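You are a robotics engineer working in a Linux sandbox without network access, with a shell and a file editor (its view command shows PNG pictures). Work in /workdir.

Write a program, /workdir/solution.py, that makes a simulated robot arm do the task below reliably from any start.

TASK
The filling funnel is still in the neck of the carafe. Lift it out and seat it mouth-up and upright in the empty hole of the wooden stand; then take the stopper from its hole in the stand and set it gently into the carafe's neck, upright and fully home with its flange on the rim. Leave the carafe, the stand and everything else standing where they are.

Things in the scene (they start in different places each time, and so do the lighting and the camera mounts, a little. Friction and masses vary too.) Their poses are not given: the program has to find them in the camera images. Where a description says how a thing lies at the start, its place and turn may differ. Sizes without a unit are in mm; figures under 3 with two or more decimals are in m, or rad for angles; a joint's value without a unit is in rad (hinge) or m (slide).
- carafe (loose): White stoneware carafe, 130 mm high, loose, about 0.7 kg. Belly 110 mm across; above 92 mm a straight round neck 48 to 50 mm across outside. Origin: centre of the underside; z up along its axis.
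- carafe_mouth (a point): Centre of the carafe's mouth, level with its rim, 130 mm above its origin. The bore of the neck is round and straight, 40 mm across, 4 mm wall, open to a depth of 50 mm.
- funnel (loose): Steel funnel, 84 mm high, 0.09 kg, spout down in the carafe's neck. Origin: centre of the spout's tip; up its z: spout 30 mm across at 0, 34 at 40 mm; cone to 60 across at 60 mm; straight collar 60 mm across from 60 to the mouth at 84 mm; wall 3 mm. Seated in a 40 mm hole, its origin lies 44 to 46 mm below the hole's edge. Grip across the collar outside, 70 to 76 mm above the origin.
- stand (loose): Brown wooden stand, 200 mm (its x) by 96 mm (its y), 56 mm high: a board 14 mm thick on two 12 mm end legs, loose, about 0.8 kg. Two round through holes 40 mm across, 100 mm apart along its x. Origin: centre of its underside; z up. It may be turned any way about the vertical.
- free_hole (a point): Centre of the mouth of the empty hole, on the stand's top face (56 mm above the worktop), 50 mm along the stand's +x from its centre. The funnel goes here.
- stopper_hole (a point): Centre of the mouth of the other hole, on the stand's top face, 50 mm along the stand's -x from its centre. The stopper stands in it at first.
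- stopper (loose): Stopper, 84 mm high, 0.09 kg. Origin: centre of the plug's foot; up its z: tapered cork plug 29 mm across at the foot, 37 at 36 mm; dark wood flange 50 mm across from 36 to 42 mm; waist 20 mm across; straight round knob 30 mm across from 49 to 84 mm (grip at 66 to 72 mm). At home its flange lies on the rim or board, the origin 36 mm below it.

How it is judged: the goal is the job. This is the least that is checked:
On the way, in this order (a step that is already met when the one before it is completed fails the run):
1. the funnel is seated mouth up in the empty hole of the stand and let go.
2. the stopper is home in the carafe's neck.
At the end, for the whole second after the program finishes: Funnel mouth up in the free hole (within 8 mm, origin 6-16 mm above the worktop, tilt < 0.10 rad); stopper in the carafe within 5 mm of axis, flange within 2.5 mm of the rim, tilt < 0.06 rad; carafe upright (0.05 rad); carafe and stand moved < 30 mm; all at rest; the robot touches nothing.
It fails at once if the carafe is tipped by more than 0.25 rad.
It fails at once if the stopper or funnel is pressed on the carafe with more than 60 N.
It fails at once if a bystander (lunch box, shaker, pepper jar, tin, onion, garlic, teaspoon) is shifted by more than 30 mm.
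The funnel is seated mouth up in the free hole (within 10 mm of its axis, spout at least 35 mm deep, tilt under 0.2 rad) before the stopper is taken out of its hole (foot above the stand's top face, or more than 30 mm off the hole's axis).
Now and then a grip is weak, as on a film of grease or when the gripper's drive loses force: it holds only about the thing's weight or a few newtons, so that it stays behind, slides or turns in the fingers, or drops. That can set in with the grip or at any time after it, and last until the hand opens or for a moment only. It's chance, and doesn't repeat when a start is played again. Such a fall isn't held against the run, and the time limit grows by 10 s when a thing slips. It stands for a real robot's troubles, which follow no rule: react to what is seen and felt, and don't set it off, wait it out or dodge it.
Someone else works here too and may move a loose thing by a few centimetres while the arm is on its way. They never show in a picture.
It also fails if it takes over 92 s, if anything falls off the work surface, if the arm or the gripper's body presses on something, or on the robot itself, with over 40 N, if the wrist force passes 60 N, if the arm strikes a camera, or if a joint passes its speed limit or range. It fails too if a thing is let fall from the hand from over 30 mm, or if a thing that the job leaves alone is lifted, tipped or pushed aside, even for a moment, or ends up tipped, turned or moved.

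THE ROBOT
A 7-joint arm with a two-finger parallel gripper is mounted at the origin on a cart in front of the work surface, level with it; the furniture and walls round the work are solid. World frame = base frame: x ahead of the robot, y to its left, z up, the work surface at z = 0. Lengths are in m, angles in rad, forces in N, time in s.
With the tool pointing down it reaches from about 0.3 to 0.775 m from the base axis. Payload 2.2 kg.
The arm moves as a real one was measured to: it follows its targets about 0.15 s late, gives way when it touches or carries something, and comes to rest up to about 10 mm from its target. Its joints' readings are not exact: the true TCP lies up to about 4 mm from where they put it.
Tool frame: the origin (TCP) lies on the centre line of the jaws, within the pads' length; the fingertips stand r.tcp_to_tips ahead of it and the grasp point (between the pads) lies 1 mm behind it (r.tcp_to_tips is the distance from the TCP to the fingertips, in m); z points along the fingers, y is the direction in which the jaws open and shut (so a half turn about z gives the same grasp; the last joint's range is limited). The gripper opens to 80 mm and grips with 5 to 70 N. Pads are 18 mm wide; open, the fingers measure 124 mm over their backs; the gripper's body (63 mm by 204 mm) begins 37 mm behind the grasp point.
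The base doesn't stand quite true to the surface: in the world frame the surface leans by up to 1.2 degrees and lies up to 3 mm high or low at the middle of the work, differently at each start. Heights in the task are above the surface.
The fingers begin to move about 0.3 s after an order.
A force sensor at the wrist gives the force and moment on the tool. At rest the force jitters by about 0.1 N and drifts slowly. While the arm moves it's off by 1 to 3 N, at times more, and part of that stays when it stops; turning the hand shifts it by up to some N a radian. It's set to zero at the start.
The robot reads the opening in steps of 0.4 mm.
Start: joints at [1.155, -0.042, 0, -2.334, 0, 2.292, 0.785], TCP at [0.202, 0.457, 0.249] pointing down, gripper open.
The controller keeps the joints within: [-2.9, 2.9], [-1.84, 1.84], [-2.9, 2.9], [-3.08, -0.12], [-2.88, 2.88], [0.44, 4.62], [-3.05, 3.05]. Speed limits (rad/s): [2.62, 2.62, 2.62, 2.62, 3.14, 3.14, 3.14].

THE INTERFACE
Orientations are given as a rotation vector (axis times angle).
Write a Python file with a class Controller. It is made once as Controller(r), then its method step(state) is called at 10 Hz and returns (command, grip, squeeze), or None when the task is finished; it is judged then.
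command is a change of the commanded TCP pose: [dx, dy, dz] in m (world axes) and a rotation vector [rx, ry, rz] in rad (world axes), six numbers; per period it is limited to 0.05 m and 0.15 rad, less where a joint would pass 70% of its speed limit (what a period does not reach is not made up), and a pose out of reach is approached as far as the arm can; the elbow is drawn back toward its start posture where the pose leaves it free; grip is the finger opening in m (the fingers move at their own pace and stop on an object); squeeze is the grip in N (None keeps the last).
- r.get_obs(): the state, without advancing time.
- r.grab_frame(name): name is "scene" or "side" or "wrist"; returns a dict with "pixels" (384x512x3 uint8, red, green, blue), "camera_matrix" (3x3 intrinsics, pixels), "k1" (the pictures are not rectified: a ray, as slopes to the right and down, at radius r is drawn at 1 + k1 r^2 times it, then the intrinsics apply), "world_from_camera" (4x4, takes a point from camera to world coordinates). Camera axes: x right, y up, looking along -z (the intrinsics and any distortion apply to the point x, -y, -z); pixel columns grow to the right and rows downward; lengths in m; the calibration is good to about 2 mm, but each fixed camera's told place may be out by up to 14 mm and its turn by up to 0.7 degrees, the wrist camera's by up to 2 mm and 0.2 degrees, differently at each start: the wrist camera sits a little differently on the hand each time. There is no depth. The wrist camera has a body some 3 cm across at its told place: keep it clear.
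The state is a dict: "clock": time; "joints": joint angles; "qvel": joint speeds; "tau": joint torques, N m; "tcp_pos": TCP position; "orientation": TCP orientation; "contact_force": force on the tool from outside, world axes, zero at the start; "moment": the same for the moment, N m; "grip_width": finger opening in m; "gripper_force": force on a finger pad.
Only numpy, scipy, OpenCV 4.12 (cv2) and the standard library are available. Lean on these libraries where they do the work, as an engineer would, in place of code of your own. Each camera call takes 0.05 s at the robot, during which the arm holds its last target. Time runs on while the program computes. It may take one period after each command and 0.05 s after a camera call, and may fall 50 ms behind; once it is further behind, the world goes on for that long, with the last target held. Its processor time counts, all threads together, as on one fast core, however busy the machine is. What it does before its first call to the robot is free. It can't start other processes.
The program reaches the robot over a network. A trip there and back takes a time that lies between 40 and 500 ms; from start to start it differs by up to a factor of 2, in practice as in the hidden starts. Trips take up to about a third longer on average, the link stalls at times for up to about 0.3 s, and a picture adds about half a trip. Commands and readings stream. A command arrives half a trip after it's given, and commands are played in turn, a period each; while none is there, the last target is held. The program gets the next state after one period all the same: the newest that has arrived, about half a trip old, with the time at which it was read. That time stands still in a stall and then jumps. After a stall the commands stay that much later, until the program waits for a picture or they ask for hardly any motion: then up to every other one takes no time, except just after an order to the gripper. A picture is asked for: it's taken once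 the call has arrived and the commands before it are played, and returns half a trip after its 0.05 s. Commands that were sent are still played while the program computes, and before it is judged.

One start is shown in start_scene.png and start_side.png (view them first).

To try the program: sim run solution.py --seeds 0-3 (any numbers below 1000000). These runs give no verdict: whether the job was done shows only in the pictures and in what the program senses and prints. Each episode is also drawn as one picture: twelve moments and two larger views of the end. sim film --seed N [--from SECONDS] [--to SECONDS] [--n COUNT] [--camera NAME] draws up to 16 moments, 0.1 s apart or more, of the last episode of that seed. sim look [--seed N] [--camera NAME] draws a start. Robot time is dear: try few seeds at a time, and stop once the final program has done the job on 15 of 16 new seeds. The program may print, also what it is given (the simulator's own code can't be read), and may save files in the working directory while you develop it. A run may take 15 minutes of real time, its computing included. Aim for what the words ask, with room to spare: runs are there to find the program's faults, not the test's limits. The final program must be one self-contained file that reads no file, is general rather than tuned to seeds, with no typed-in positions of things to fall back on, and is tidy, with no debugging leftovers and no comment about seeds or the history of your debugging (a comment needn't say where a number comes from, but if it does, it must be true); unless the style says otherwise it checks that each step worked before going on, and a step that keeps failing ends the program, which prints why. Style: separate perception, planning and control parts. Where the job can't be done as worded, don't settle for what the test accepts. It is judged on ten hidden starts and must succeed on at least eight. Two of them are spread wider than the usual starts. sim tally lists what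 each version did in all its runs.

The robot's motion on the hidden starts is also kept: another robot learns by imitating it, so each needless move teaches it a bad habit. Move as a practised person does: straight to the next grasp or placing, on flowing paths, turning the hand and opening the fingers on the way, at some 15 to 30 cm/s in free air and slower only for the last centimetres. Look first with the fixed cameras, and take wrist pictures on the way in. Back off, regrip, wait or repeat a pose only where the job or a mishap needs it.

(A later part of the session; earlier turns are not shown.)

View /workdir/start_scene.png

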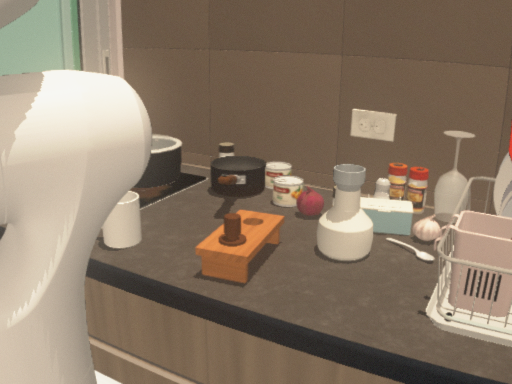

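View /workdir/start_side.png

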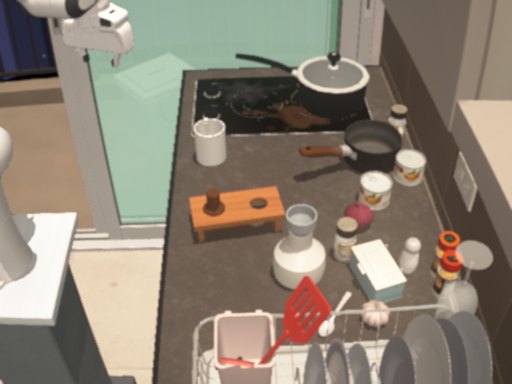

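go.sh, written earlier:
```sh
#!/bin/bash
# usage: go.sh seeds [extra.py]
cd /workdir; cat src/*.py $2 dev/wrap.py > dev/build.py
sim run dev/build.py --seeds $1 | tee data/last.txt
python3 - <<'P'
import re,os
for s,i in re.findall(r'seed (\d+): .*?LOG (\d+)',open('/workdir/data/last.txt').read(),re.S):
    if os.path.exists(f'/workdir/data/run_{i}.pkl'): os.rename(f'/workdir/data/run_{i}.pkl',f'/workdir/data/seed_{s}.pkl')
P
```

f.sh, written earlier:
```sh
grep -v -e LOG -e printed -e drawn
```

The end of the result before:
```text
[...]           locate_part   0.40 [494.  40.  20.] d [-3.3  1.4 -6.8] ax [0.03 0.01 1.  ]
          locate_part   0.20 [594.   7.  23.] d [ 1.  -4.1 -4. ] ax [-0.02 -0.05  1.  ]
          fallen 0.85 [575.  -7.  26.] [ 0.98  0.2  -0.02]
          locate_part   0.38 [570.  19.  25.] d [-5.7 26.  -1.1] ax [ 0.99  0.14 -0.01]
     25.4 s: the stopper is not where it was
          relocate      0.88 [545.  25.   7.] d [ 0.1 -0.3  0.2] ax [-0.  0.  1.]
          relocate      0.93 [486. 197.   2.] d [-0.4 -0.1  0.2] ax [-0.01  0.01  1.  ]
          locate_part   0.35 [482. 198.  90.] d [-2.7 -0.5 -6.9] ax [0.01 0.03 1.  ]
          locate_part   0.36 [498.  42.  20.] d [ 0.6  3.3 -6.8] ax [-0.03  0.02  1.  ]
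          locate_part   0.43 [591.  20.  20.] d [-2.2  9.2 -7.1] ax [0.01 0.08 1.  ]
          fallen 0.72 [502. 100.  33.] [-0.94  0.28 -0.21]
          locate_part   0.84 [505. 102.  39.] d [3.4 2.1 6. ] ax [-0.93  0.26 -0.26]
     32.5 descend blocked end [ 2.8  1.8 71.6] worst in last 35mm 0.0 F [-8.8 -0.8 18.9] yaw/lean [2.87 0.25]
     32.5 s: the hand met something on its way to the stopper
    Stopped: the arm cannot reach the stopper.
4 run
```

```bash
cd /workdir; cat > dev/wp2.py <<'E'
from lib import *
ims=[]
for a in sys.argv[1:]:
    s,r=a.split(':');i,j=map(int,r.split('-'));d=pickle.load(open(f'data/seed_{s}.pkl','rb'))
    for k,(n,f,o) in list(enumerate(d['pics']))[i:j+1]:
        im=f['pixels'][:,:,::-1].copy();cv2.putText(im,'%s #%d %.1fs'%(s,k,o['clock']),(5,20),0,.6,(0,255,255),2);ims.append(im)
while len(ims)%4:ims.append(ims[0]*0)
cv2.imwrite('pics/z1.png',np.vstack([np.hstack(ims[i:i+4]) for i in range(0,len(ims),4)]))
E
python3 dev/wp2.py 20:6-11 23:7-10 22:4-9 21:5-8; mkdir -p data/drops; for s in 20 21 22 23; do cp data/seed_$s.pkl data/drops/a$s.pkl; done; sim film --seed 20 --from 20 --to 38 --n 12 --camera side;  sim film --seed 23 --from 19.5 --to 33.5 --n 12 --camera side
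```

View /workdir/pics/z1.png

```text
picture: /workdir/pics/part_0_20.png
picture: /workdir/pics/part_1_23.png
```

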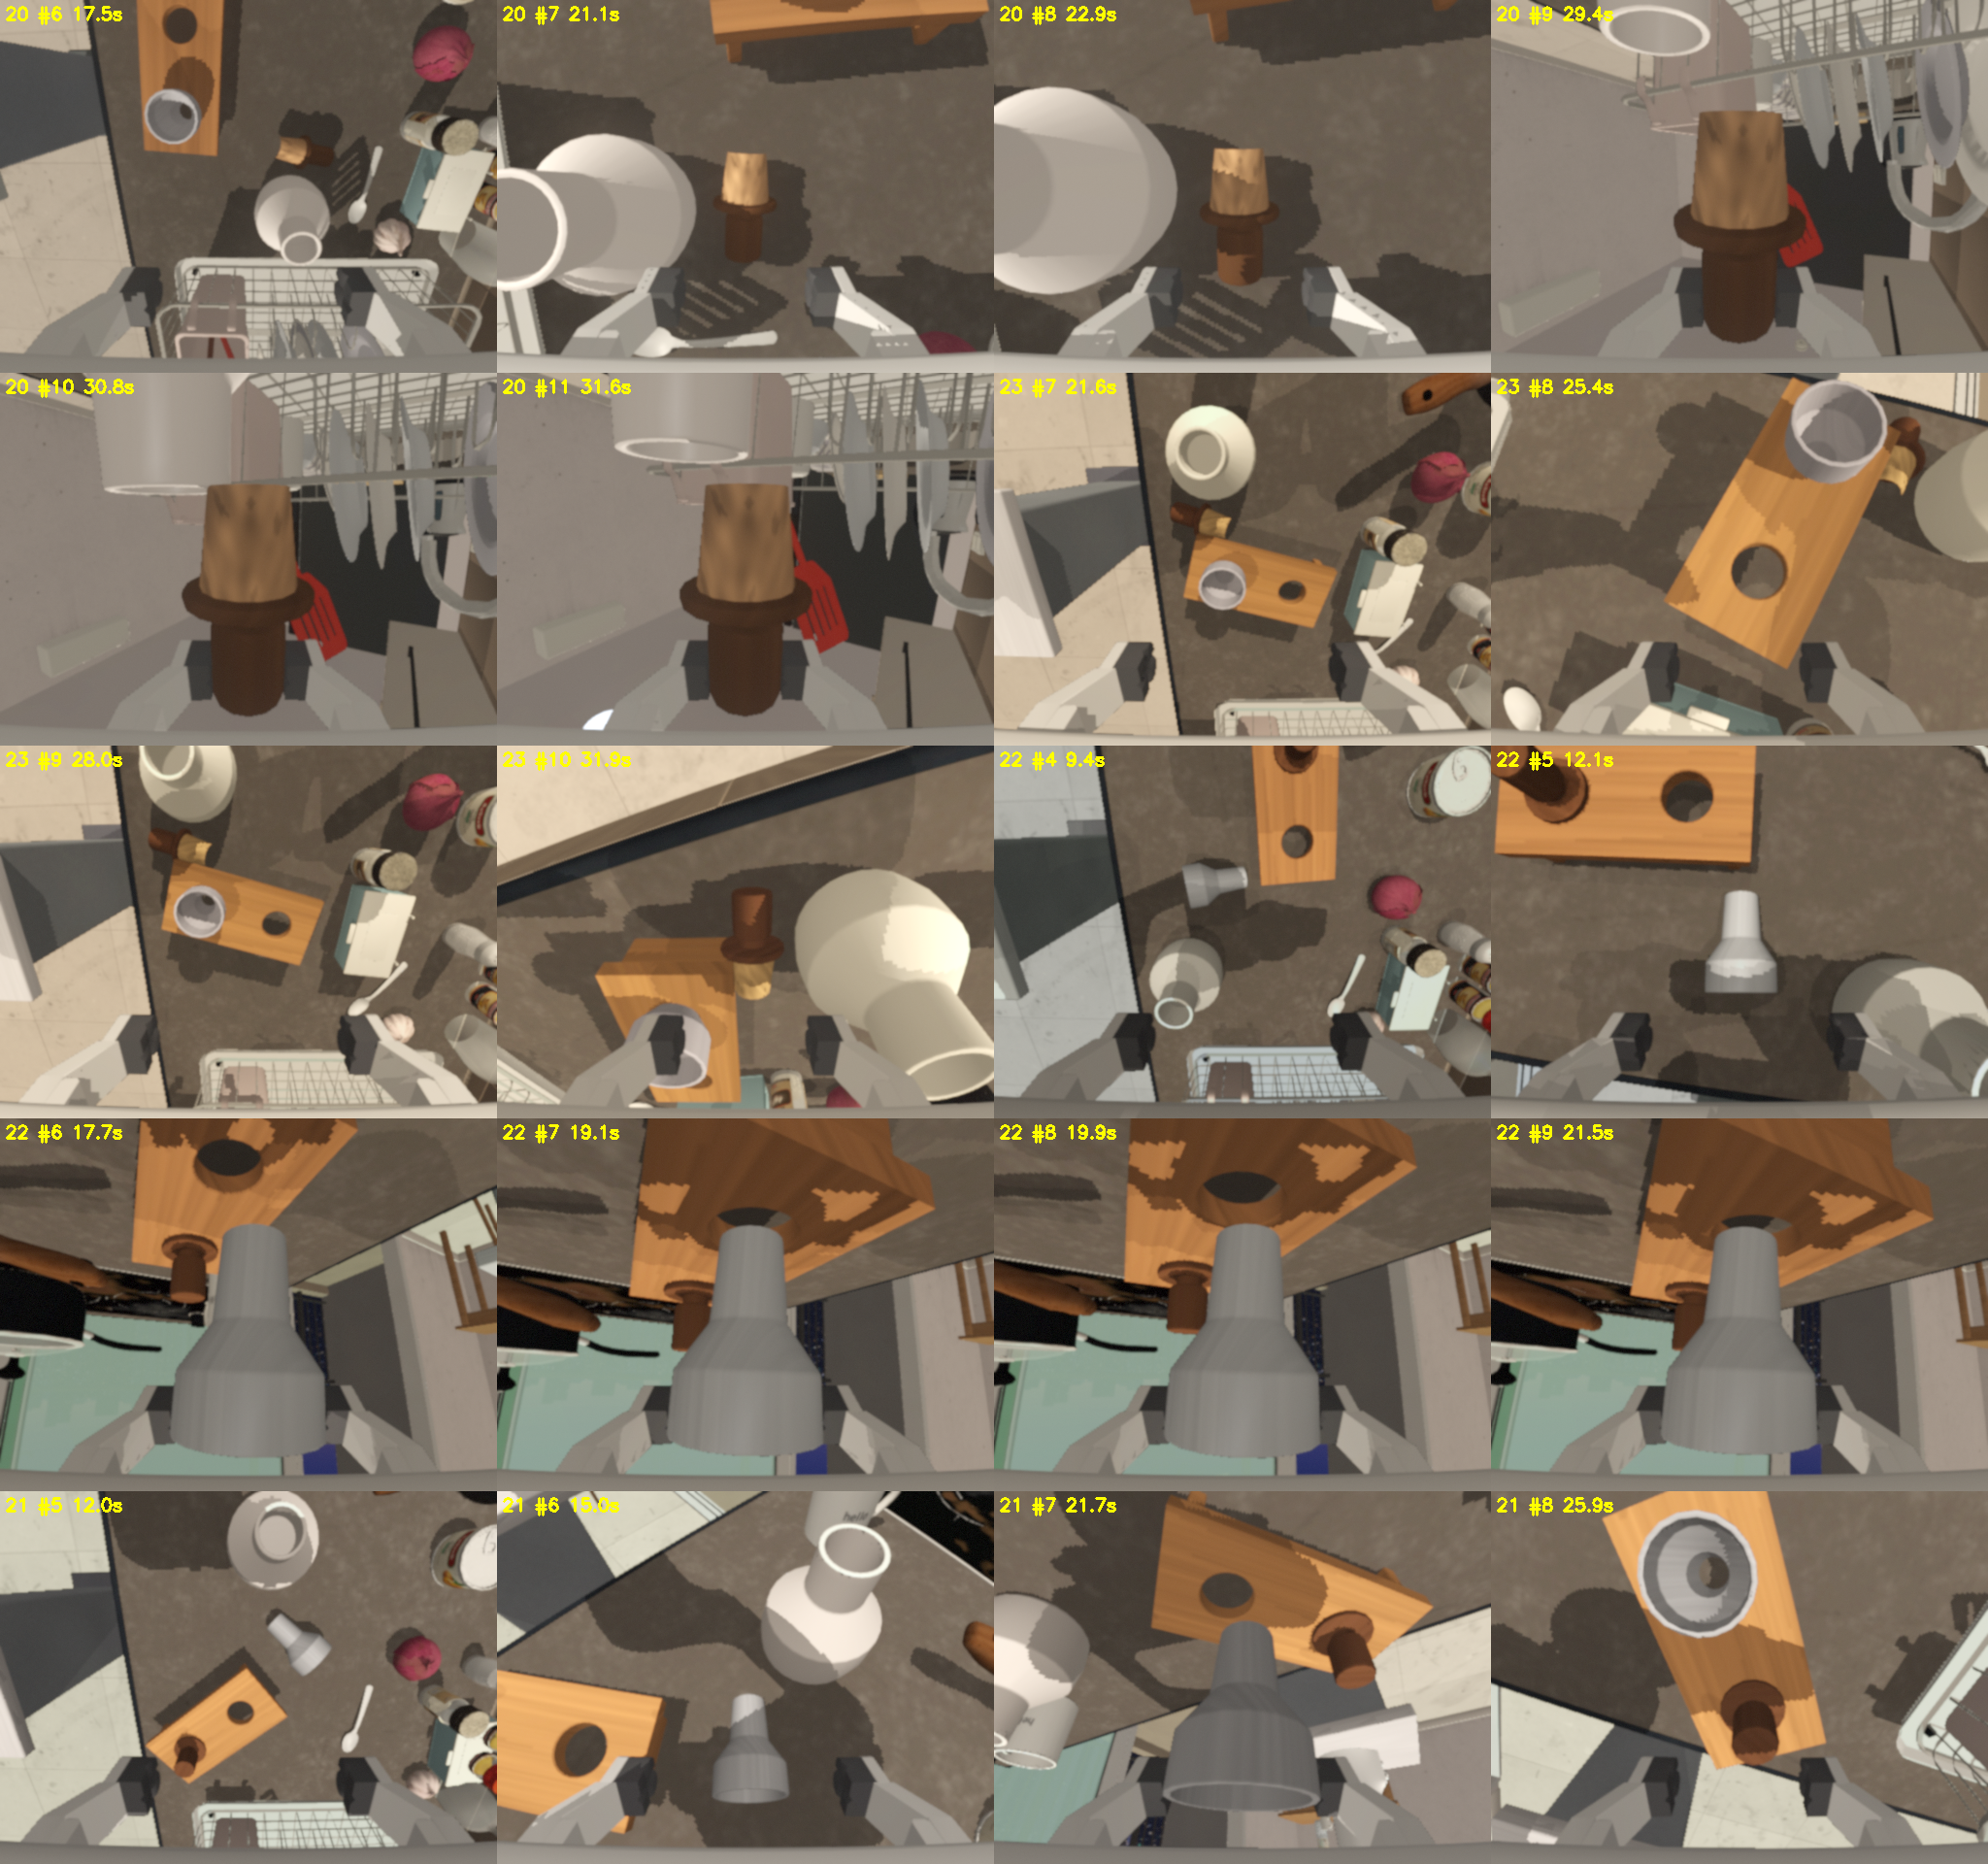

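```bash
cd /workdir; cat > dev/z.py <<'E'
from lib import *
ims=[]
for s,look,ks,part in (('22',4,(6,8,10),THE_FUNNEL),('21',5,(7,),THE_FUNNEL),('20',6,(9,),THE_STOPPER)):
    d=pickle.load(open(f'data/drops/a{s}.pkl','rb'));sh=pose((d['err'],0,0))
    P=[Picture({**f,'world_from_camera':f['world_from_camera']@(sh if n=='wrist' else np.eye(4))}) for n,f,o in d['pics']]
    sc=Scene(P[1:3]);sc.put(part);H=part.home[0]
    if part is THE_STOPPER:sc.put(THE_FUNNEL,THE_FUNNEL.home)
    for k in (look,*ks):
        p=P[k];hand=p.pose@inverse(d['mount']@sh);w=d['pics'][k][2]['grip_width'];scr=placed(hand_model(w),hand);ex=[]
        if k!=look:
            L=hand_angles(hand)[1];f=locate_held(p,part.shape,hand,w,pose(turn=(0,-L,0))@pose((0,0,.07),(np.pi,0,0)) if 0 else inverse(hand)@pose(hand[:3,3]-.072*UP));ex=[(part.shape,hand@f.pose)]
        model=STAND_WITH_STOPPER if H is BOARD else [(CARAFE,pose())]
        f=relocate(p,model,sc.poses[H],scr+ex,RESTING);print(s,k,round(f.support,2),f.pose[:3,3]*1e3,f.pose[:3,2]*1e3)
        if k==look:sc.poses[H]=f.pose
        ims.append(draw(p,placed(model,f.pose)+ex,scr,z=2)[:640,150:870])
ims.append(ims[0]*0)
cv2.imwrite('pics/z1.png',np.vstack([np.hstack(ims[i:i+3]) for i in range(0,9,3)]))
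E
python3 dev/z.py
```

View /workdir/pics/z1.png

```text
22 4 0.81 [632.2 169.2  -1.7] [  -0.9    0.6 1000. ]
22 6 0.92 [632.2 171.9   1.7] [   0.1    1.7 1000. ]
22 8 0.84 [632.1 171.3   1.6] [   0.6    1.7 1000. ]
22 10 0.8 [632.2 171.3   1.6] [  -0.9    1.8 1000. ]
21 5 0.62 [519.9 -65.7   2.8] [  -0.2    0.4 1000. ]
21 7 0.89 [519.1 -61.6   6.9] [   7.     6.1 1000. ]
20 6 0.83 [ 656.3 -155.3    5.4] [  -5.7    1.4 1000. ]
20 9 0.84 [ 628.7 -149.8    8.1] [  -4.9    6.5 1000. ]
```

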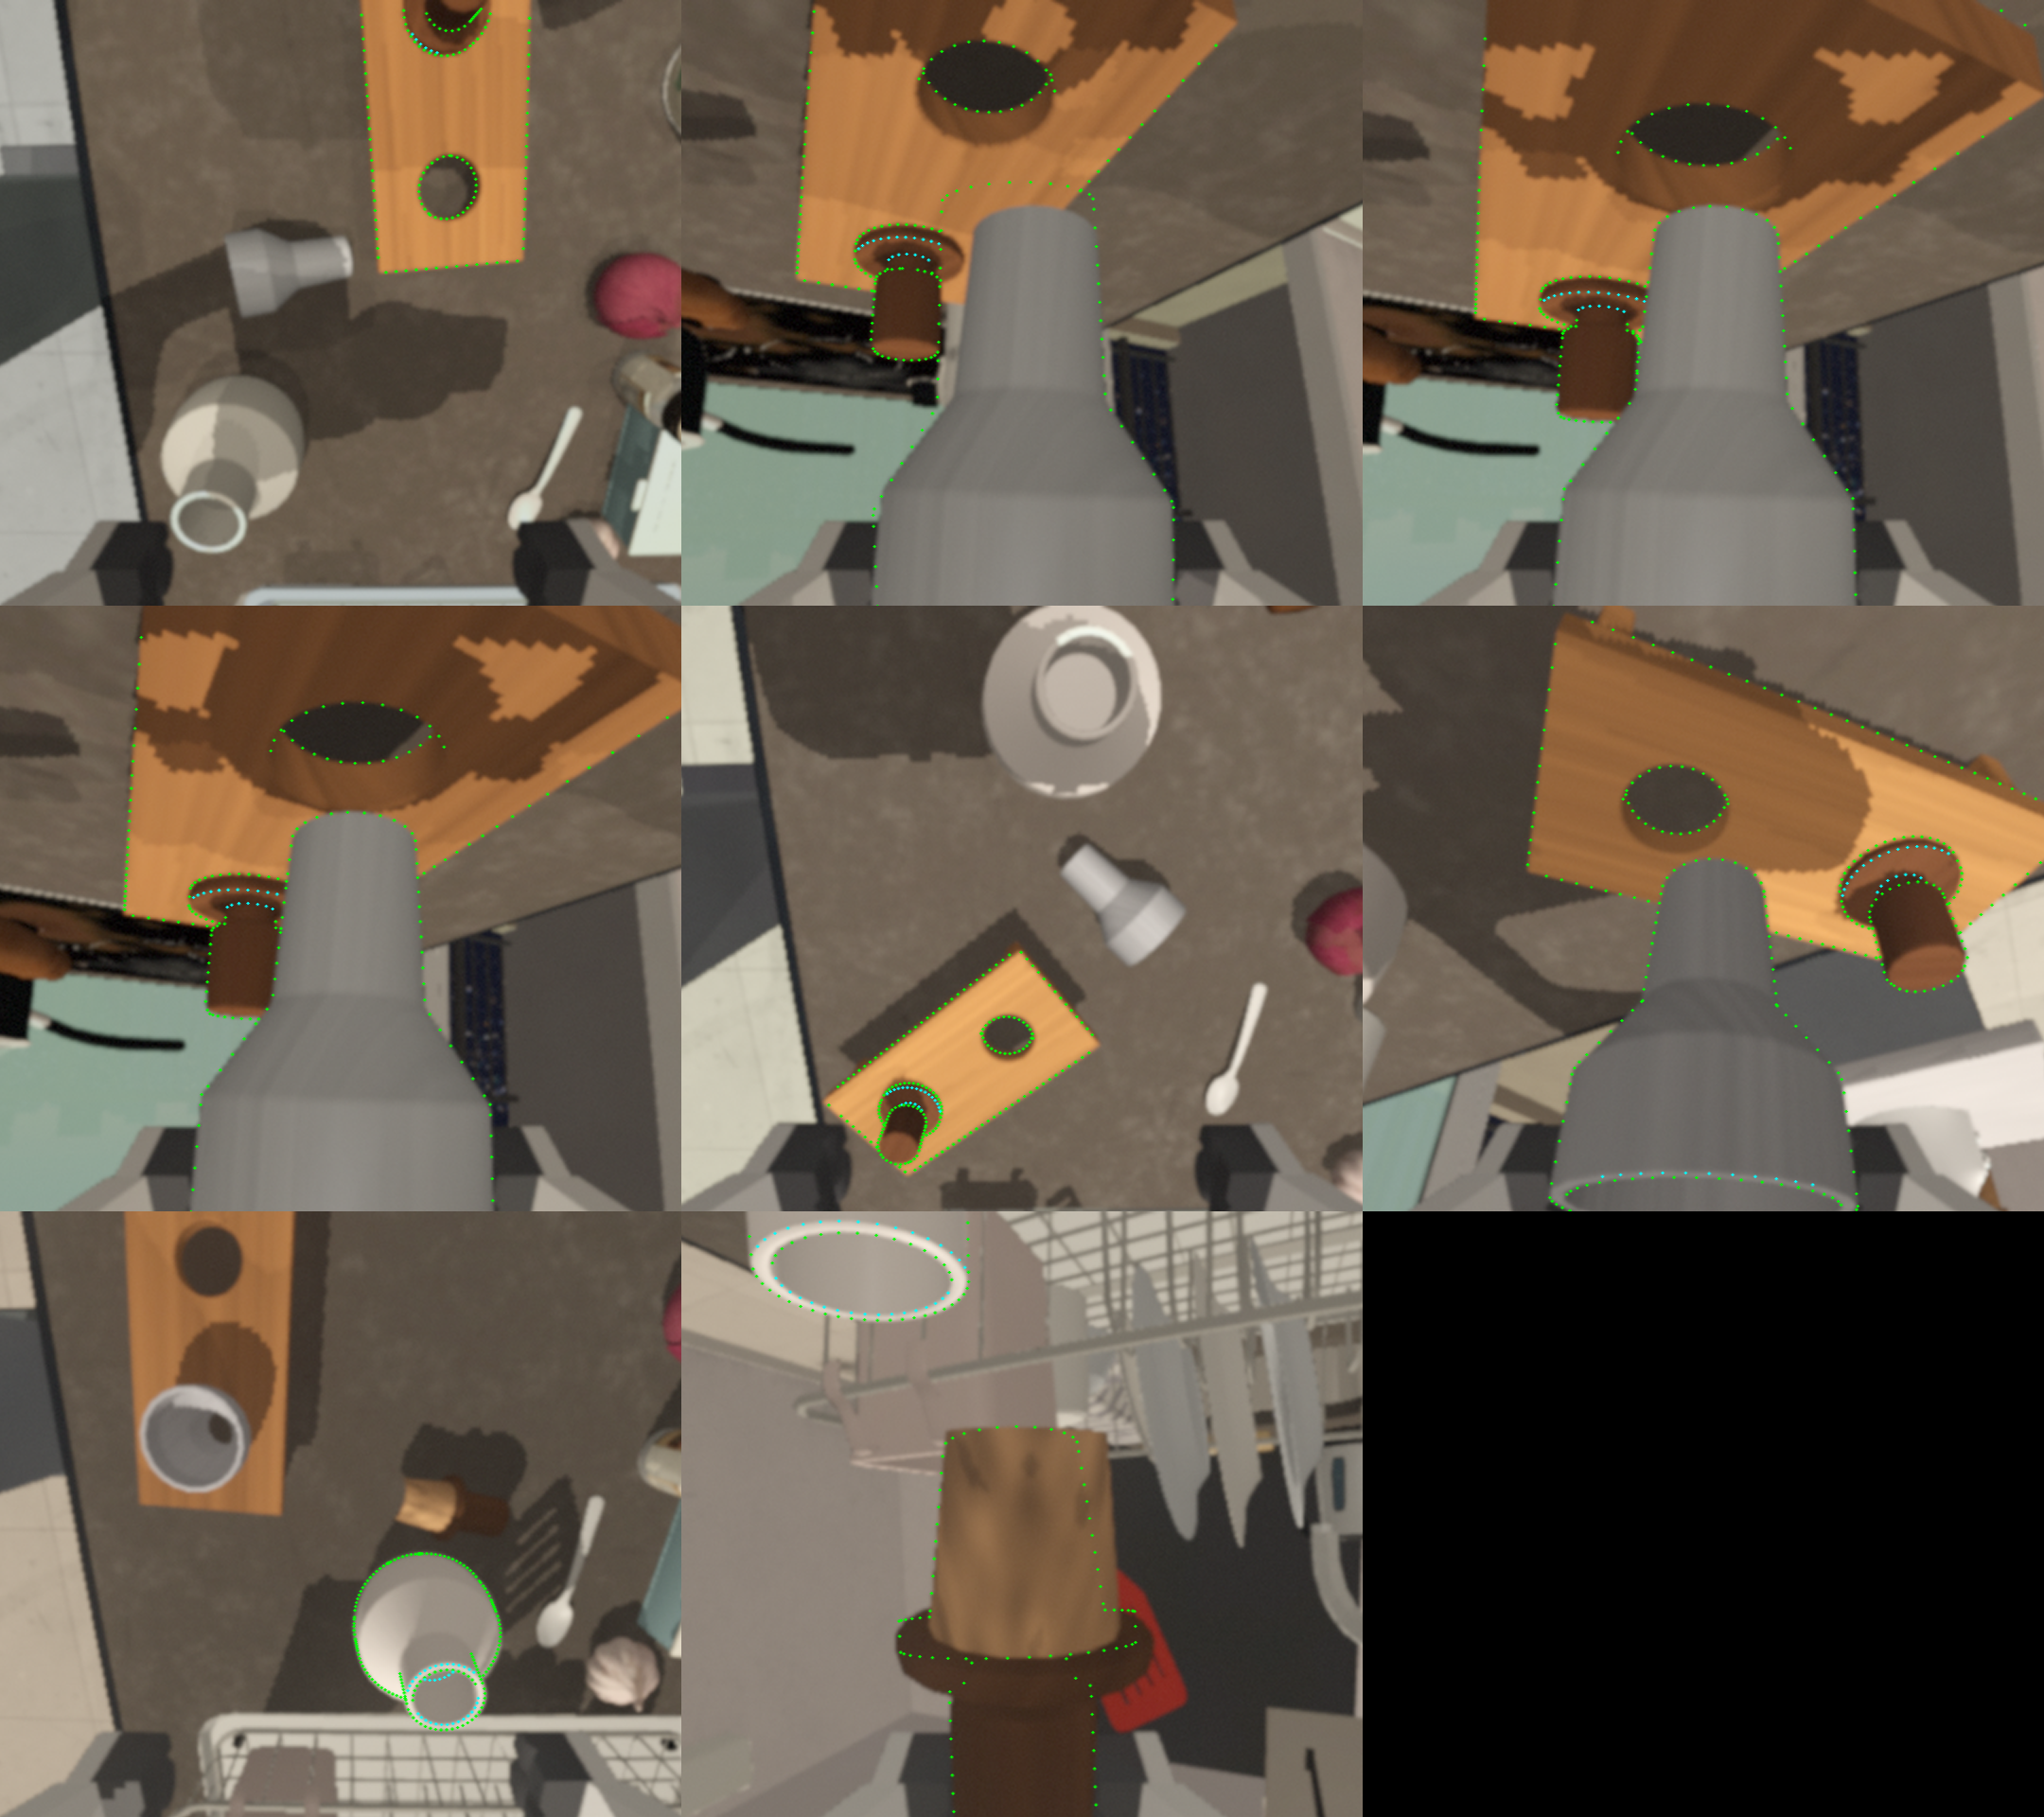

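```bash
cd /workdir; python3 - <<'E'
s=open('src/d_clutter.py').read()
s=s.replace("        self.measured = set()  # holders that the wrist camera has located\n","        self.viewed_from = {}  # pose of the wrist camera when it last located each holder\n")
s=s.replace('''        fit = relocate(picture, model, self.poses[holder], others, SLIDING if holder in self.measured else RESTING)
''','''        # The height found earlier holds only for a like view, as the arm's errors change with its posture.
        last = self.viewed_from.get(holder)
        like_view = last is not None and np.abs(last[2] - picture.pose[2]).max() < 0.07
        fit = relocate(picture, model, self.poses[holder], others, SLIDING if like_view else RESTING)
''').replace('''        self.poses[holder] = fit.pose
        self.measured.add(holder)
''','''        self.poses[holder], self.viewed_from[holder] = fit.pose, picture.pose
''')
open('src/d_clutter.py','w').write(s)

s=open('src/e_plan.py').read()
a=s.index('def finger_probes'); b=s.index('def seating_pose')
s=s[:a]+'''def finger_probes(opening, margin):
    """Points on the fingers, whose backs are thickened by margin, in the tool frame."""
    return np.array([(x, side * (opening / 2 + share * (thickness + margin)), z)
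                     for x, side, share in product((-0.009, 0, 0.009), (-1, 1), (0.2, 0.6, 1))
                     for z, thickness in ((0.007, 0.011), (-0.008, 0.015), (-0.024, 0.022))])


# Points on the gripper's body, the wrist camera and the wrist, in the tool frame.
BODY_PROBES = np.array([*product((-0.03, 0, 0.03), np.linspace(-0.102, 0.102, 13), (-0.038, -0.065, -0.095)),
                        *product((0.055, 0.08, 0.097), (-0.017, 0.017), (-0.067, -0.1)),
                        *product((-0.045, 0, 0.045), (-0.045, 0, 0.045), (-0.14, -0.2))])


def clearances(hand, opening, scene, ignored):
    """Least distances of the hand's body and fingers from known things, as it comes down to this pose."""
    least = []
    for probes in (BODY_PROBES, finger_probes(opening, 0)):
        points = (carry(hand, probes) + np.arange(3)[:, None, None] * 0.035 * UP).reshape(-1, 3)
        least.append(min(points[:, 2].min() - scene.poses[BOARD][2, 3] + 4 * MM,
                         *(shape.distance(carry(inverse(T), points)).min() for shape, T in scene.bodies(ignored))))
    return least


def has_room(hand, opening, scene, ignored=()):
    body, fingers = clearances(hand, opening, scene, ignored)
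    return body > 5 * MM and fingers > 0


def crowding(hand, opening, scene, ignored=()):
    """Cost of the hand's nearness, at this pose, to the known things and the clutter."""
    body_gap, finger_gap = clearances(hand, opening, scene, ignored)
    body = carry(hand, BODY_PROBES)
    exposure = 1.5 + 10 * ramp(body[:, 2], 0.11, 0.06)  # low down there is more to hit
    return (2 * ramp(body_gap, 15 * MM, 0) + ramp(finger_gap, 6 * MM, 0) + (exposure * scene.doubt(body)).mean()
            + 4 * scene.doubt(carry(hand, finger_probes(opening, 8 * MM))).mean())


def yaw_cost(hand, present):
    """Cost of leaving the usual yaw and of turning from the present pose."""
    yaw = hand_angles(hand)[0]
    return 0.3 * abs(yaw - USUAL_YAW) + 0.05 * abs(yaw - hand_angles(present)[0])


# How a part is taken. For a lying part the yaw only tells which way the camera faces along its axis;
# roll turns the hand about that axis, and skew leaves it to the closing fingers to swing the part square.
Grasp = namedtuple("Grasp", "yaw lean roll skew", defaults=(0.0, 0.0, 0.0))


def grasp_pose(part, T, grasp):
    """Tool pose for taking a part at pose T."""
    yaw = grasp.yaw
    if tilt(T) > UPRIGHT:
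        heading = np.arctan2(T[1, 2], T[0, 2])
        yaw = heading + np.pi * (np.cos(yaw - heading) < 0)
    turn = pose(turn=grasp.skew * UP) @ pose(turn=grasp.roll * T[:3, 2])
    return pose(carry(T, part.grip_height * UP)) @ turn @ hand_pose((0, 0, 0), yaw, grasp.lean) @ inverse(GRASP_POINT)


def held_pose(part, T, grasp, hand):
    """Pose in the tool frame of a part at pose T, once the fingers have centred and squared it."""
    point = carry(T, part.grip_height * UP)
    held = inverse(hand) @ pose(point, grasp.skew * UP) @ pose(-point) @ T
    held[1, 3] -= carry(held, part.grip_height * UP)[1]
    return held


def grasp_choices(part, scene, present):
    """The grasps for which there is room, best first.

    A lying part is taken with the hand leaning over its top end, so that less lean is needed to seat it.
    """
    T = scene.parts[part]
    if scene.sockets[part] and scene.sockets[part][0] is CARAFE:
        return [Grasp(USUAL_YAW)]
    if tilt(T) < UPRIGHT:
        grasps = [Grasp(yaw) for yaw in USUAL_YAW + np.linspace(-1.5, 1.5, 21)]
    else:
        heading = np.arctan2(T[1, 2], T[0, 2])
        grasps = [Grasp(heading + np.pi * (side < 0), side * lean, roll, part.skew * skew) for side, lean, roll, skew
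                  in product((-1, 1), np.linspace(0, 1, 6), (0, -0.2, 0.2, -0.4, 0.4), (0, -0.5, 0.5, -1, 1))
                  if tilt(T) - lean < 1.65]
    costs = {}
    for grasp in grasps:
        hand = grasp_pose(part, T, grasp)
        if has_room(hand, part.opening, scene, [part.shape]):
            posture = yaw_cost(hand, present) if tilt(T) < UPRIGHT else (tilt(T) - abs(grasp.lean)) ** 2
            costs[grasp] = (crowding(hand, part.opening, scene, [part.shape]) + posture
                            + 0.7 * grasp.lean ** 2 + abs(grasp.roll) + 2 * abs(grasp.skew))
    return sorted(costs, key=costs.get)


'''+s[b:]
a=s.index('    def cost(yaw):\n        hand = seating_pose'); b=s.index('def look_pose')
s=s[:a]+'''    costs = {}
    for yaw in USUAL_YAW + (np.linspace(-np.pi, np.pi, 24, endpoint=False) if leaning else np.linspace(-1.5, 1.5, 21)):
        hand = seating_pose(held, seat, yaw)
        if has_room(hand, part.width + RELEASE_GAP, scene):
            costs[yaw] = (crowding(hand, part.width + RELEASE_GAP, scene) + yaw_cost(hand, present)
                          + sum(ramp(abs(yaw - bad), 0.7, 0.2) for bad in shunned))
    return sorted(costs, key=costs.get)


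'''+s[b:]
s=s.replace("        return [USUAL_YAW]\n\n","        return [USUAL_YAW]\n")
s=s.replace("UPRIGHT = 0.5 ","RELEASE_GAP = 12 * MM   # by how much the fingers open to let go\nUPRIGHT = 0.5 ")
s=s.replace("FREE_SPEED, NEAR_SPEED, HOLE_SPEED = 0.28, 0.13, 0.06  # m/s: in free air, closing in, inside a hole","FREE_SPEED, NEAR_SPEED, CLOSE_SPEED = 0.28, 0.13, 0.06  # m/s: in free air, closing in, in among things")
s=s.replace("def plan_descent(start, goal, entry, entry_speed, feeling=0.0):","def plan_descent(start, goal, entry, feeling=0.0):").replace("NEAR_SPEED, entry_speed)","NEAR_SPEED, CLOSE_SPEED)")
open('src/e_plan.py','w').write(s)

s=open('src/a_geom.py').read()
s=s.replace("    slopes: tuple       # of its axis when it lies on its side\n","    slopes: tuple       # of its axis when it lies on its side\n    skew: float         # how far off square the fingers may then close on it\n").replace("(0.245,))","(0.245,), 0.35)").replace("(0.0, 0.27, -0.23))","(0.0, 0.27, -0.23), 0.6)")
open('src/a_geom.py','w').write(s)

s=open('src/f_ctrl.py').read()
s=s.replace("min(width + 12 * MM, 80 * MM)","width + RELEASE_GAP").replace("self.opening = opening = width","self.opening = width").replace("self.width > min(width + 1.5 * MM, opening - 2 * MM)","self.width > width + 1.5 * MM")
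s=s.replace("max(0.0, self.miss()[2] - MM))","max(0.0, self.miss()[2] + (3 * MM if outcome == \"blocked\" else -MM)))")
open('src/f_ctrl.py','w').write(s)

s=open('src/g_task.py').read()
s=s.replace("goal[2, 3], FREE_SPEED)","goal[2, 3])").replace('"the arm cannot reach {what}"','"there is no room or reach for the hand at {what}"')
s=s.replace("expected, *choice)","expected, choice)").replace("found, *choice)","found, choice)")
s=s.replace('''        self.clear = grasp[2, 3] + 40 * MM
        if (yield from arm.descend(plan_descent(arm.reference, grasp, grasp[2, 3] + 25 * MM, NEAR_SPEED))) != "arrived":''','''        if not has_room(grasp, part.opening, scene, [part.shape]):
            return None
        self.clear = grasp[2, 3] + (40 * MM if socket else 0.13)
        entry = grasp[2, 3] + (22 * MM if socket else 60 * MM)
        if (yield from arm.descend(plan_descent(arm.reference, grasp, entry))) != "arrived":''')
s=s.replace('''        held = inverse(arm.hand) @ found
        held[1, 3] -= carry(held, part.grip_height * UP)[1]  # the fingers centre it
        return held
''','''        return held_pose(part, found, choice, arm.hand)
''').replace("3 * MM, HOLE_SPEED, 8 * MM","3 * MM, 8 * MM").replace("not in scene.measured","not in scene.viewed_from").replace("        scene.clutter = Clutter()\n","")
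s=s.replace('''shifted in the fingers")
                continue
''','''shifted in the fingers")
                continue
            if not has_room(goal, part.width + RELEASE_GAP, scene):
                continue
''')
open('src/g_task.py','w').write(s)
E
cat > dev/z.py <<'E'
from lib import *
for s,look,part in (('22',4,THE_FUNNEL),('21',5,THE_FUNNEL),('20',6,THE_STOPPER),('23',7,THE_STOPPER),('23',9,THE_STOPPER)):
    d=pickle.load(open(f'data/drops/a{s}.pkl','rb'));sh=pose((d['err'],0,0))
    P=[Picture({**f,'world_from_camera':f['world_from_camera']@(sh if n=='wrist' else np.eye(4))}) for n,f,o in d['pics']]
    sc=Scene(P[1:3]);view=lambda k:(P[k],placed(hand_model(d['pics'][k][2]['grip_width']),P[k].pose@inverse(d['mount']@sh)))
    p,scr=view(3);sc.see_holder(p,CARAFE,scr);sc.see_part(p,THE_FUNNEL,scr)
    if part is THE_STOPPER:
        sc.put(THE_FUNNEL,THE_FUNNEL.home);p,scr=view(5 if s=='20' else 6);sc.see_holder(p,BOARD,scr);sc.see_part(p,part,scr)
    sc.put(part);p,scr=view(look);sc.see_holder(p,BOARD,scr);sc.see_holder(p,CARAFE,scr);t=time.time();print(s,sc.find_part(p,part,scr),sc.tones[part].round(2).tolist(),sc.parts[part][:3,3]*1e3,sc.parts[part][:3,2].round(2).tolist(),time.time()-t);sc.note_clutter(p,scr)
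    t=time.time();g=grasp_choices(part,sc,hand_pose((.5,0,.3),1.57));print(len(g),time.time()-t)
    for c in g[:3]:h=grasp_pose(part,sc.parts[part],c);print('   ',np.round(c,2).tolist(),np.array(clearances(h,part.opening,sc,[part.shape]))*1e3,crowding(h,part.opening,sc,[part.shape]))
E
python3 dev/z.py
```

```text
22 True [1.0, 0.05999999865889549, 0.009999999776482582] [571.2  68.9  14.8] [-0.96, -0.14, 0.24] 0.1984543800354004
74 0.11543917655944824
    [0.14, -0.4, 0.4, 0.0] [21.4  9.1] 0.0251558958267679
    [-3.0, 0.4, 0.4, 0.0] [21.4  9.1] 0.0251558958267679
    [0.14, -0.6, 0.4, 0.0] [13.1  8.4] 0.2766484108688924
21 True [1.0399999618530273, 0.05000000074505806, -0.0] [605.8  95.4  20.6] [0.72, -0.65, 0.24] 0.8772943019866943
153 0.15143656730651855
    [2.41, -0.4, -0.2, 0.0] [18.4 19.4] 0.0
    [-0.73, 0.4, -0.2, 0.0] [18.4 19.4] 0.0
    [-0.73, 0.6, -0.4, 0.0] [14.8  9.8] 0.031414214107117436
20 True [0.9399999976158142, 0.5299999713897705, 0.0] [540.2  -4.6  29.9] [-0.29, 0.96, -0.0] 1.1138098239898682
0 0.07733774185180664
23 True [0.9100000262260437, 0.5899999737739563, -0.03999999910593033] [502.3  99.   29.8] [-0.94, 0.29, -0.16] 0.30893945693969727
2 0.06641793251037598
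    [5.99, -1.0, 0.0, 0.3] [10.5  0.3] 1.8793628278505201
    [5.99, -0.8, 0.0, 0.3] [7.2 0.1] 2.1186545487894994
23 True [0.9100000262260437, 0.5899999737739563, -0.03999999910593033] [503.5 100.3  38.1] [-0.94, 0.27, -0.23] 1.3593614101409912
0 0.06750249862670898
```

```bash
cd /workdir && wc -l src/*.py && cat src/a_geom.py src/b_perc.py
```

```bash
cd /workdir && cat src/c_find.py src/d_clutter.py
```

```bash
cd /workdir && cat src/e_plan.py src/f_ctrl.py
```

```bash
cd /workdir && cat src/g_task.py; cat dev/go.sh dev/f.sh dev/wrap.py dev/drop.py dev/z.py dev/lib.py; sim tally
```

```text
  247 src/a_geom.py
  141 src/b_perc.py
  171 src/c_find.py
  178 src/d_clutter.py
  259 src/e_plan.py
  183 src/f_ctrl.py
  222 src/g_task.py
 1401 total
"""Move the funnel from the carafe to the stand, then stop the carafe with the stopper.

Parts, in order: geometry (shapes of the things), perception (poses from
pictures), planning (hand poses and paths), control (driving the arm), and the
task, which strings them together and checks every step.
"""
from collections import deque, namedtuple
from dataclasses import dataclass
from functools import cached_property
from itertools import product

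import cv2
import numpy as np
from scipy.spatial.transform import Rotation

cv2.setNumThreads(1)

MM = 1e-3
PERIOD = 0.1
UP = np.array([0.0, 0.0, 1.0])


# ------------------------------------------------------------------ geometry

def pose(position=(0, 0, 0), turn=(0, 0, 0)):
    """A 4x4 pose from a position and a rotation vector."""
    T = np.eye(4)
    T[:3, :3] = cv2.Rodrigues(np.array(turn, float))[0]
    T[:3, 3] = position
    return T


def carry(T, points):
    return np.asarray(points) @ T[:3, :3].T + T[:3, 3]


def inverse(T):
    return np.linalg.inv(T)


def unit(v):
    return v / np.maximum(np.linalg.norm(v, axis=-1, keepdims=True), 1e-12)


def nudge(T, step):
    """Shift a pose by step[:3] and turn it about its origin by step[3:] (world axes)."""
    out = pose(T[:3, 3] + step[:3], step[3:])
    out[:3, :3] = out[:3, :3] @ T[:3, :3]
    return out


def difference(A, B):
    """The step that nudges pose B onto pose A."""
    return np.r_[A[:3, 3] - B[:3, 3], Rotation.from_matrix(A[:3, :3] @ B[:3, :3].T).as_rotvec()]


def raised(T, height):
    return pose(height * UP) @ T


def tilt(T):
    return np.arccos(np.clip(T[2, 2], -1, 1))


def ramp(value, zero, one):
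    return np.clip((value - zero) / (one - zero), 0, 1)


class Lathe:
    """A solid of revolution, from its cross-section: (radius, height) in mm, anticlockwise."""

    SPACING = 3.5 * MM

    def __init__(self, section):
        self.section = np.array(section, float) * MM
        self.radius, self.height = self.section.max(0)
        self.centre = UP * self.height / 2
        self.reach = np.hypot(self.radius, self.height / 2)
        ring = np.exp(1j * np.linspace(0, 2 * np.pi, 16, endpoint=False))
        self.skin = np.vstack([np.c_[r * ring.real, r * ring.imag, np.full(16, z)] for r, z in self.section])
        self.grid = np.zeros((int(self.height * 4000) + 5, int(self.radius * 4000) + 5), np.uint8)
        cv2.fillPoly(self.grid, [np.round(self.section * 4000 + [0, 2]).astype(np.int32)], 1)
        self.grid = cv2.erode(self.grid, np.ones((3, 3), np.uint8))

    def contains(self, points):
        row = np.clip((points[..., 2] * 4000 + 2.5).astype(int), 0, self.grid.shape[0] - 1)
        col = (np.hypot(points[..., 0], points[..., 1]) * 4000 + 0.5).astype(int)
        return self.grid[row, np.minimum(col, self.grid.shape[1] - 1)] > 0

    def distance(self, points):
        """Roughly how far the points are outside the solid, its hollows counted as filled."""
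        outer = self.section[1:self.section[:, 1].argmax() + 1]
        radius = np.interp(points[:, 2], outer[:, 1], outer[:, 0])
        return np.maximum(np.hypot(points[:, 0], points[:, 1]) - radius,
                          np.abs(points[:, 2] - self.height / 2) - self.height / 2)

    def edges(self, eye):
        """Points, tangents and weights of the silhouettes and creases that face the eye."""
        along = np.roll(self.section, -1, 0) - self.section
        normals = unit(along[:, ::-1] * [1, -1])
        eye_radius, bearing = np.hypot(eye[0], eye[1]) + 1e-9, np.arctan2(eye[1], eye[0])
        found = []
        for i, (r, z) in enumerate(self.section):
            if r > 0:
                angle = np.linspace(0, 2 * np.pi, int(2 * np.pi * r / self.SPACING), endpoint=False)
                out = np.c_[np.cos(angle), np.sin(angle), 0 * angle]
                points = r * out + z * UP
                sight = unit(eye - points)
                a, b = (n[0] * (sight * out).sum(1) + n[1] * sight[:, 2] for n in normals[[i - 1, i]])
                sharp = normals[i - 1] @ normals[i] < 0.4
                convex = normals[i - 1] @ along[i] < 0
                weight = np.where(a * b < 0, 1.0 * convex, 0.4 * sharp * (np.minimum(a, b) > 0.2))
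                found.append(np.c_[points, np.cross(UP, out), weight])
            (dr, dz), (nr, nz) = along[i], normals[i]
            cosine = (r - nz / nr * (eye[2] - z)) / eye_radius if nr > 0.05 else 2
            if abs(cosine) < 1:
                count = max(1, int(np.hypot(dr, dz) / self.SPACING))
                share = (np.arange(count)[:, None] + 0.5) / count
                for angle in bearing + np.arccos(cosine) * np.array([-1, 1]):
                    out = np.array([np.cos(angle), np.sin(angle), 0])
                    line = dr * out + dz * UP
                    found.append(np.c_[r * out + z * UP + share * line,
                                       np.tile(np.r_[unit(line), 1], (count, 1))])
        found = np.vstack(found)
        return found[found[:, 6] > 0]


class Board:
    """The stand's board with its two holes."""

    HALF = np.array([100, 48]) * MM
    TOP, UNDERSIDE = 56 * MM, 42 * MM
    HOLE_X, HOLE_RADIUS = 50 * MM, 20 * MM
    centre, reach = 49 * MM * UP, 112 * MM
    skin = np.array(list(product((-1, 1), (-1, 1), (0, 1)))) * [*HALF, TOP]  # legs included

    def contains(self, points):
        x, y, z = np.abs(points[..., 0]), np.abs(points[..., 1]), points[..., 2]
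        margin = 0.3 * MM
        return ((x < self.HALF[0] - margin) & (y < self.HALF[1] - margin)
                & (z < self.TOP - margin) & (z > self.UNDERSIDE + margin)
                & (np.hypot(x - self.HOLE_X, y) > self.HOLE_RADIUS + margin))

    def distance(self, points):
        return (np.abs(points) - [*self.HALF, self.TOP]).max(1)

    def edges(self, eye):
        rim, outward = [], []
        for axis, count in ((0, 14), (1, 30)):
            for sign in (-1, 1):
                points, normal = np.zeros((count, 3)), np.zeros((count, 3))
                points[:, axis], normal[:, axis] = sign * self.HALF[axis], sign
                points[:, 1 - axis] = np.linspace(-0.92, 0.92, count) * self.HALF[1 - axis]
                rim.append(points)
                outward.append(normal)
        angle = np.linspace(0, 2 * np.pi, 32, endpoint=False)
        ring = np.c_[np.cos(angle), np.sin(angle), 0 * angle]
        rim = np.vstack(rim + [self.HOLE_RADIUS * ring + [self.HOLE_X, 0, 0]])
        outward = np.vstack(outward + [-ring])
        wall_seen = ((eye - rim) * outward).sum(1) > 0
        rim[:, 2] = np.where(wall_seen, self.UNDERSIDE, self.TOP)
        return np.c_[rim, np.cross(UP, outward), np.ones(len(rim))]


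class Block:
    """A box that hides what is behind it but offers no edges to fit."""

    def __init__(self, low, high):
        self.centre = (np.array(low) + high) / 2
        self.half = np.abs(np.array(high) - low) / 2
        self.reach = np.linalg.norm(self.half)
        self.skin = np.array(list(product(*zip(low, high))))

    def contains(self, points):
        return (np.abs(points - self.centre) < self.half).all(-1)


FUNNEL = Lathe([(12, 0), (15, 0), (17, 40), (30, 60), (30, 84), (27, 84), (27, 60), (14, 40)])
STOPPER = Lathe([(0, 0), (14.4, 0), (18.4, 36), (24.5, 36), (24.5, 42), (10, 42), (10, 49),
                 (14.9, 51.5), (14.9, 81.5), (13.2, 84), (0, 84)])
CARAFE = Lathe([(0, 0), (48, 0), (54.4, 18), (55, 36), (53.2, 58), (25, 92), (24, 130),
                (20, 130), (20, 80), (0, 80)])
BOARD = Board()

# Poses of the two loose parts when seated, in the frame of what holds them.
FUNNEL_IN_CARAFE = pose((0, 0, CARAFE.height - 45 * MM))
FUNNEL_IN_STAND = pose((Board.HOLE_X, 0, Board.TOP - 45 * MM))
STOPPER_IN_CARAFE = pose((0, 0, CARAFE.height - 36 * MM))
STOPPER_IN_STAND = pose((-Board.HOLE_X, 0, Board.TOP - 36 * MM))

# A model is a list of (shape, pose in the model's frame).
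CARAFE_WITH_FUNNEL = [(CARAFE, pose()), (FUNNEL, FUNNEL_IN_CARAFE)]
STAND_WITH_STOPPER = [(BOARD, pose()), (STOPPER, STOPPER_IN_STAND)]


@dataclass(eq=False)
class Part:
    """A thing to be moved, and how to handle it."""

    name: str
    shape: Lathe
    origin: tuple       # (shape that holds it at first, its pose there)
    home: tuple         # the same for where it has to go
    depth: float        # how deep it sits in a hole
    grip_height: float
    width: float        # across the grip
    opening: float      # of the fingers on the way in
    slopes: tuple       # of its axis when it lies on its side
    skew: float         # how far off square the fingers may then close on it


THE_FUNNEL = Part("funnel", FUNNEL, (CARAFE, FUNNEL_IN_CARAFE), (BOARD, FUNNEL_IN_STAND),
                  45 * MM, 74 * MM, 60 * MM, 80 * MM, (0.245,), 0.35)
THE_STOPPER = Part("stopper", STOPPER, (BOARD, STOPPER_IN_STAND), (CARAFE, STOPPER_IN_CARAFE),
                   36 * MM, 69 * MM, 30 * MM, 54 * MM, (0.0, 0.27, -0.23), 0.6)
PARTS = (THE_FUNNEL, THE_STOPPER)


def placed(model, T):
    return [(shape, T @ offset) for shape, offset in model]


def hand_model(opening):
    """What the fingers and the gripper's body hide from the wrist camera, in the tool frame."""
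    blocks = [Block((-0.03, -0.104, -0.1), (0.021, 0.104, -0.042))]
    for side in (-1, 1):
        inner = opening / 2 + 0.7 * MM
        blocks.append(Block((-0.010, side * inner, -0.011), (0.010, side * (inner + 0.015), 0.009)))
        blocks.append(Block((-0.011, side * (inner + 0.003), -0.04), (0.011, side * (inner + 0.025), -0.01)))
    return [(block, pose()) for block in blocks]


def hidden(points, eye, bodies):
    """Which of the points are screened from the eye by one of the placed bodies."""
    result = np.zeros(len(points), bool)
    for shape, T in bodies:
        back = inverse(T)
        start = carry(back, points)
        ray = unit(carry(back, eye) - start)
        nearest = ((shape.centre - start) * ray).sum(1)
        miss = np.linalg.norm(start + nearest[:, None] * ray - shape.centre, axis=1)
        near = np.flatnonzero(~result & (miss < shape.reach) & (nearest > -shape.reach))
        steps = np.arange(-shape.reach, shape.reach, 2 * MM if isinstance(shape, Lathe) else 4 * MM)
        travel = np.maximum(nearest[near, None] + steps, 1.5 * MM)
        result[near] = shape.contains(start[near, None] + travel[..., None] * ray[near, None]).any(1)
    return result


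# ---------------------------------------------------------------- perception

Outline = namedtuple("Outline", "points tangents weights")
Fit = namedtuple("Fit", "pose support")  # support: share of the visible outline found in the picture


def sample(image, pixels):
    """Bilinear lookup at an (n, m, 2) array of pixel positions; zero outside the image."""
    return cv2.remap(image, pixels.astype(np.float32), None, cv2.INTER_LINEAR)


class Picture:
    """One camera frame with its calibration and the edge maps derived from it."""

    # Log colour to (brightness, red-blue, green-magenta); brightness counts little, as shadows are hard.
    CHANNELS = np.array([[0.07, 0.07, 0.07], [0.71, 0, -0.71], [-0.6, 1.2, -0.6]], np.float32)

    def __init__(self, frame):
        self.rgb = frame["pixels"].astype(np.float32)
        self.matrix, self.k1 = np.array(frame["camera_matrix"]), frame["k1"]
        self.pose = np.array(frame["world_from_camera"])
        self.axes, self.eye = self.pose[:3, :3] * [1, -1, -1], self.pose[:3, 3]
        self.focal = self.matrix[0, 0]
        self.size = np.array(self.rgb.shape[1::-1])

    def project(self, points):
        local = (points - self.eye) @ self.axes
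        slope = local[..., :2] / np.maximum(local[..., 2:], 1e-3)
        fold = -1 / (3 * min(self.k1, -1e-3))  # beyond it the lens model folds back
        radius2 = np.minimum(slope[..., :1] ** 2 + slope[..., 1:] ** 2, fold)
        return slope * (1 + self.k1 * radius2) * self.matrix.diagonal()[:2] + self.matrix[:2, 2]

    def ray(self, pixel):
        slope = cv2.undistortPoints(np.array([[pixel]], float), self.matrix, np.array([self.k1, 0, 0, 0]))
        return self.axes @ np.r_[slope.ravel(), 1]

    def shows(self, pixels, margin=4):
        return ((pixels > margin) & (pixels < self.size - 1 - margin)).all(-1)

    def normals(self, outline):
        """Pixel positions of the outline's points and the unit normals there."""
        pixels = self.project(outline.points)
        along = unit(self.project(outline.points + 0.1 * MM * outline.tangents) - pixels)
        return pixels, along[:, ::-1] * [1, -1]

    @cached_property
    def tones(self):
        return cv2.transform(cv2.log(cv2.GaussianBlur(self.rgb, (0, 0), 1.0) + 12), self.CHANNELS)

    @cached_property
    def directions(self):
        """Edge direction at every pixel as a double-angle vector, fading out where there is no edge."""
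        dx, dy = (cv2.Sobel(self.tones, -1, *order, scale=0.125) for order in ((1, 0), (0, 1)))
        xx, yy, xy = (cv2.transform(m, np.ones((1, 3))) for m in (dx * dx, dy * dy, dx * dy))
        total = xx + yy + 0.009 ** 2
        return cv2.GaussianBlur(cv2.merge([(xx - yy) / total, 2 * xy / total]), (0, 0), 1.0)

    def nearest_edges(self, pixels, normals, span):
        """Signed distance along each normal to the likeliest edge within span, and its clarity (0..1)."""
        offsets = np.arange(-span - 4, span + 4.1, 0.5)
        line = pixels[:, None] + offsets[:, None] * normals[:, None]
        aside = normals[:, None, ::-1] * [1, -1]
        colour = sum(sample(self.rgb, line + k * aside) for k in (-1.5, -0.5, 0.5, 1.5)) / 4
        offsets, change = offsets[2:-2], colour[:, 4:] - colour[:, :-4]
        contrast = np.linalg.norm(change / (colour[:, 2:-2] + 12) @ self.CHANNELS.T, axis=2)
        light = colour ** 2  # blur spreads light, not gamma-coded values
        slope = np.linalg.norm(light[:, 4:] - light[:, :-4], axis=2)
        crest = (slope >= np.roll(slope, 1, 1)) & (slope > np.roll(slope, -1, 1)) & (np.abs(offsets) <= span)
        clarity = crest * np.maximum(ramp(contrast, 0.012, 0.04), ramp(np.linalg.norm(change, axis=2), 3.5, 12))
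        best = (clarity * np.sqrt(contrast) * np.exp(-1.5 * (offsets / span) ** 2)).argmax(1)
        pick = np.arange(len(pixels)), best
        # Motion smears an edge, so take the centroid of the ridge around the crest.
        excess = slope - 0.55 * slope[pick][:, None]
        ridge = np.cumsum(excess <= 0, axis=1)
        mass = np.where((ridge == ridge[pick][:, None]) & (excess > 0), excess, 0)
        return mass @ offsets / (mass.sum(1) + 1e-6), clarity[pick]


def outline_of(picture, bodies, screens=()):
    """The edges of the placed bodies that the picture shows, given what may screen them."""
    rows = []
    for shape, T in bodies:
        edges = shape.edges(carry(inverse(T), picture.eye))
        rows.append(np.c_[carry(T, edges[:, :3]), edges[:, 3:6] @ T[:3, :3].T, edges[:, 6]])
    rows = np.vstack(rows)
    rows = rows[picture.shows(picture.project(rows[:, :3]))]
    rows = rows[~hidden(rows[:, :3], picture.eye, [*bodies, *screens])]
    return Outline(rows[:, :3], rows[:, 3:6], rows[:, 6])


def match(picture, model, T, shifts, screens=()):
    """Try the model at pose T under each of the shifts; the best pose and its edge score."""
    outline = outline_of(picture, placed(model, T), screens)
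    if len(outline.points) < 12:
        return Fit(T, 0.0)
    outline = Outline(*(field[::1 + len(field) // 90] for field in outline))
    nx, ny = picture.normals(outline)[1].T
    wanted = np.c_[nx * nx - ny * ny, 2 * nx * ny] * outline.weights[:, None] / outline.weights.sum()
    seen = sample(picture.directions, picture.project(outline.points + shifts[:, None]))
    scores = seen.reshape(len(shifts), -1) @ wanted.ravel()
    return Fit(pose(shifts[scores.argmax()]) @ T, scores.max())


def level_shifts(span, step):
    ticks = step * np.arange(-round(span / step), round(span / step) + 1)
    shifts = np.stack(np.meshgrid(ticks, ticks, 0.0), -1).reshape(-1, 3)
    return shifts[np.linalg.norm(shifts, axis=1) <= span + step / 2]


def refine(picture, model, start, sigma, screens=(), frame=np.eye(3), spans=(5, 3, 2)):
    """Fit the model's edges to the picture by reweighted least squares.

    sigma is how far the pose may be from start: three shifts and three turns along frame's axes.
    """
    scale = np.kron(np.eye(2), frame) * sigma
    T, moved, support = start, np.zeros(6), 0.0
    outline = None
    for stage, span in enumerate(spans):
        if stage < 2:
            outline = outline_of(picture, placed(model, T), screens)
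            if len(outline.points) < 12:
                return Fit(T, 0.0)
        pixels, normals = picture.normals(outline)
        gaps, clarity = picture.nearest_edges(pixels, normals, span)
        pull = np.stack([((picture.project(outline.points + 0.1 * MM * axis) - pixels) * normals).sum(1)
                         for axis in np.eye(3)], 1) / (0.1 * MM)
        jacobian = np.c_[pull, np.cross(outline.points - T[:3, 3], pull)] @ scale
        step = np.zeros(6)
        for tolerance in np.geomspace(span / 1.5, span / 5, 6):
            weight = outline.weights * clarity / (1 + ((gaps - jacobian @ step) / tolerance) ** 2) ** 2
            weighted = jacobian.T * weight
            step = np.linalg.solve(weighted @ jacobian + np.eye(6), weighted @ gaps - moved)
        moved += step
        found = np.abs(gaps - jacobian @ step) < 1.0
        support = np.average(found * np.minimum(1, 2 * clarity), weights=outline.weights)
        previous, T = T, nudge(T, scale @ step)
        change = T @ inverse(previous)
        outline = Outline(carry(change, outline.points), outline.tangents @ change[:3, :3].T, outline.weights)
    return Fit(T, support)
```

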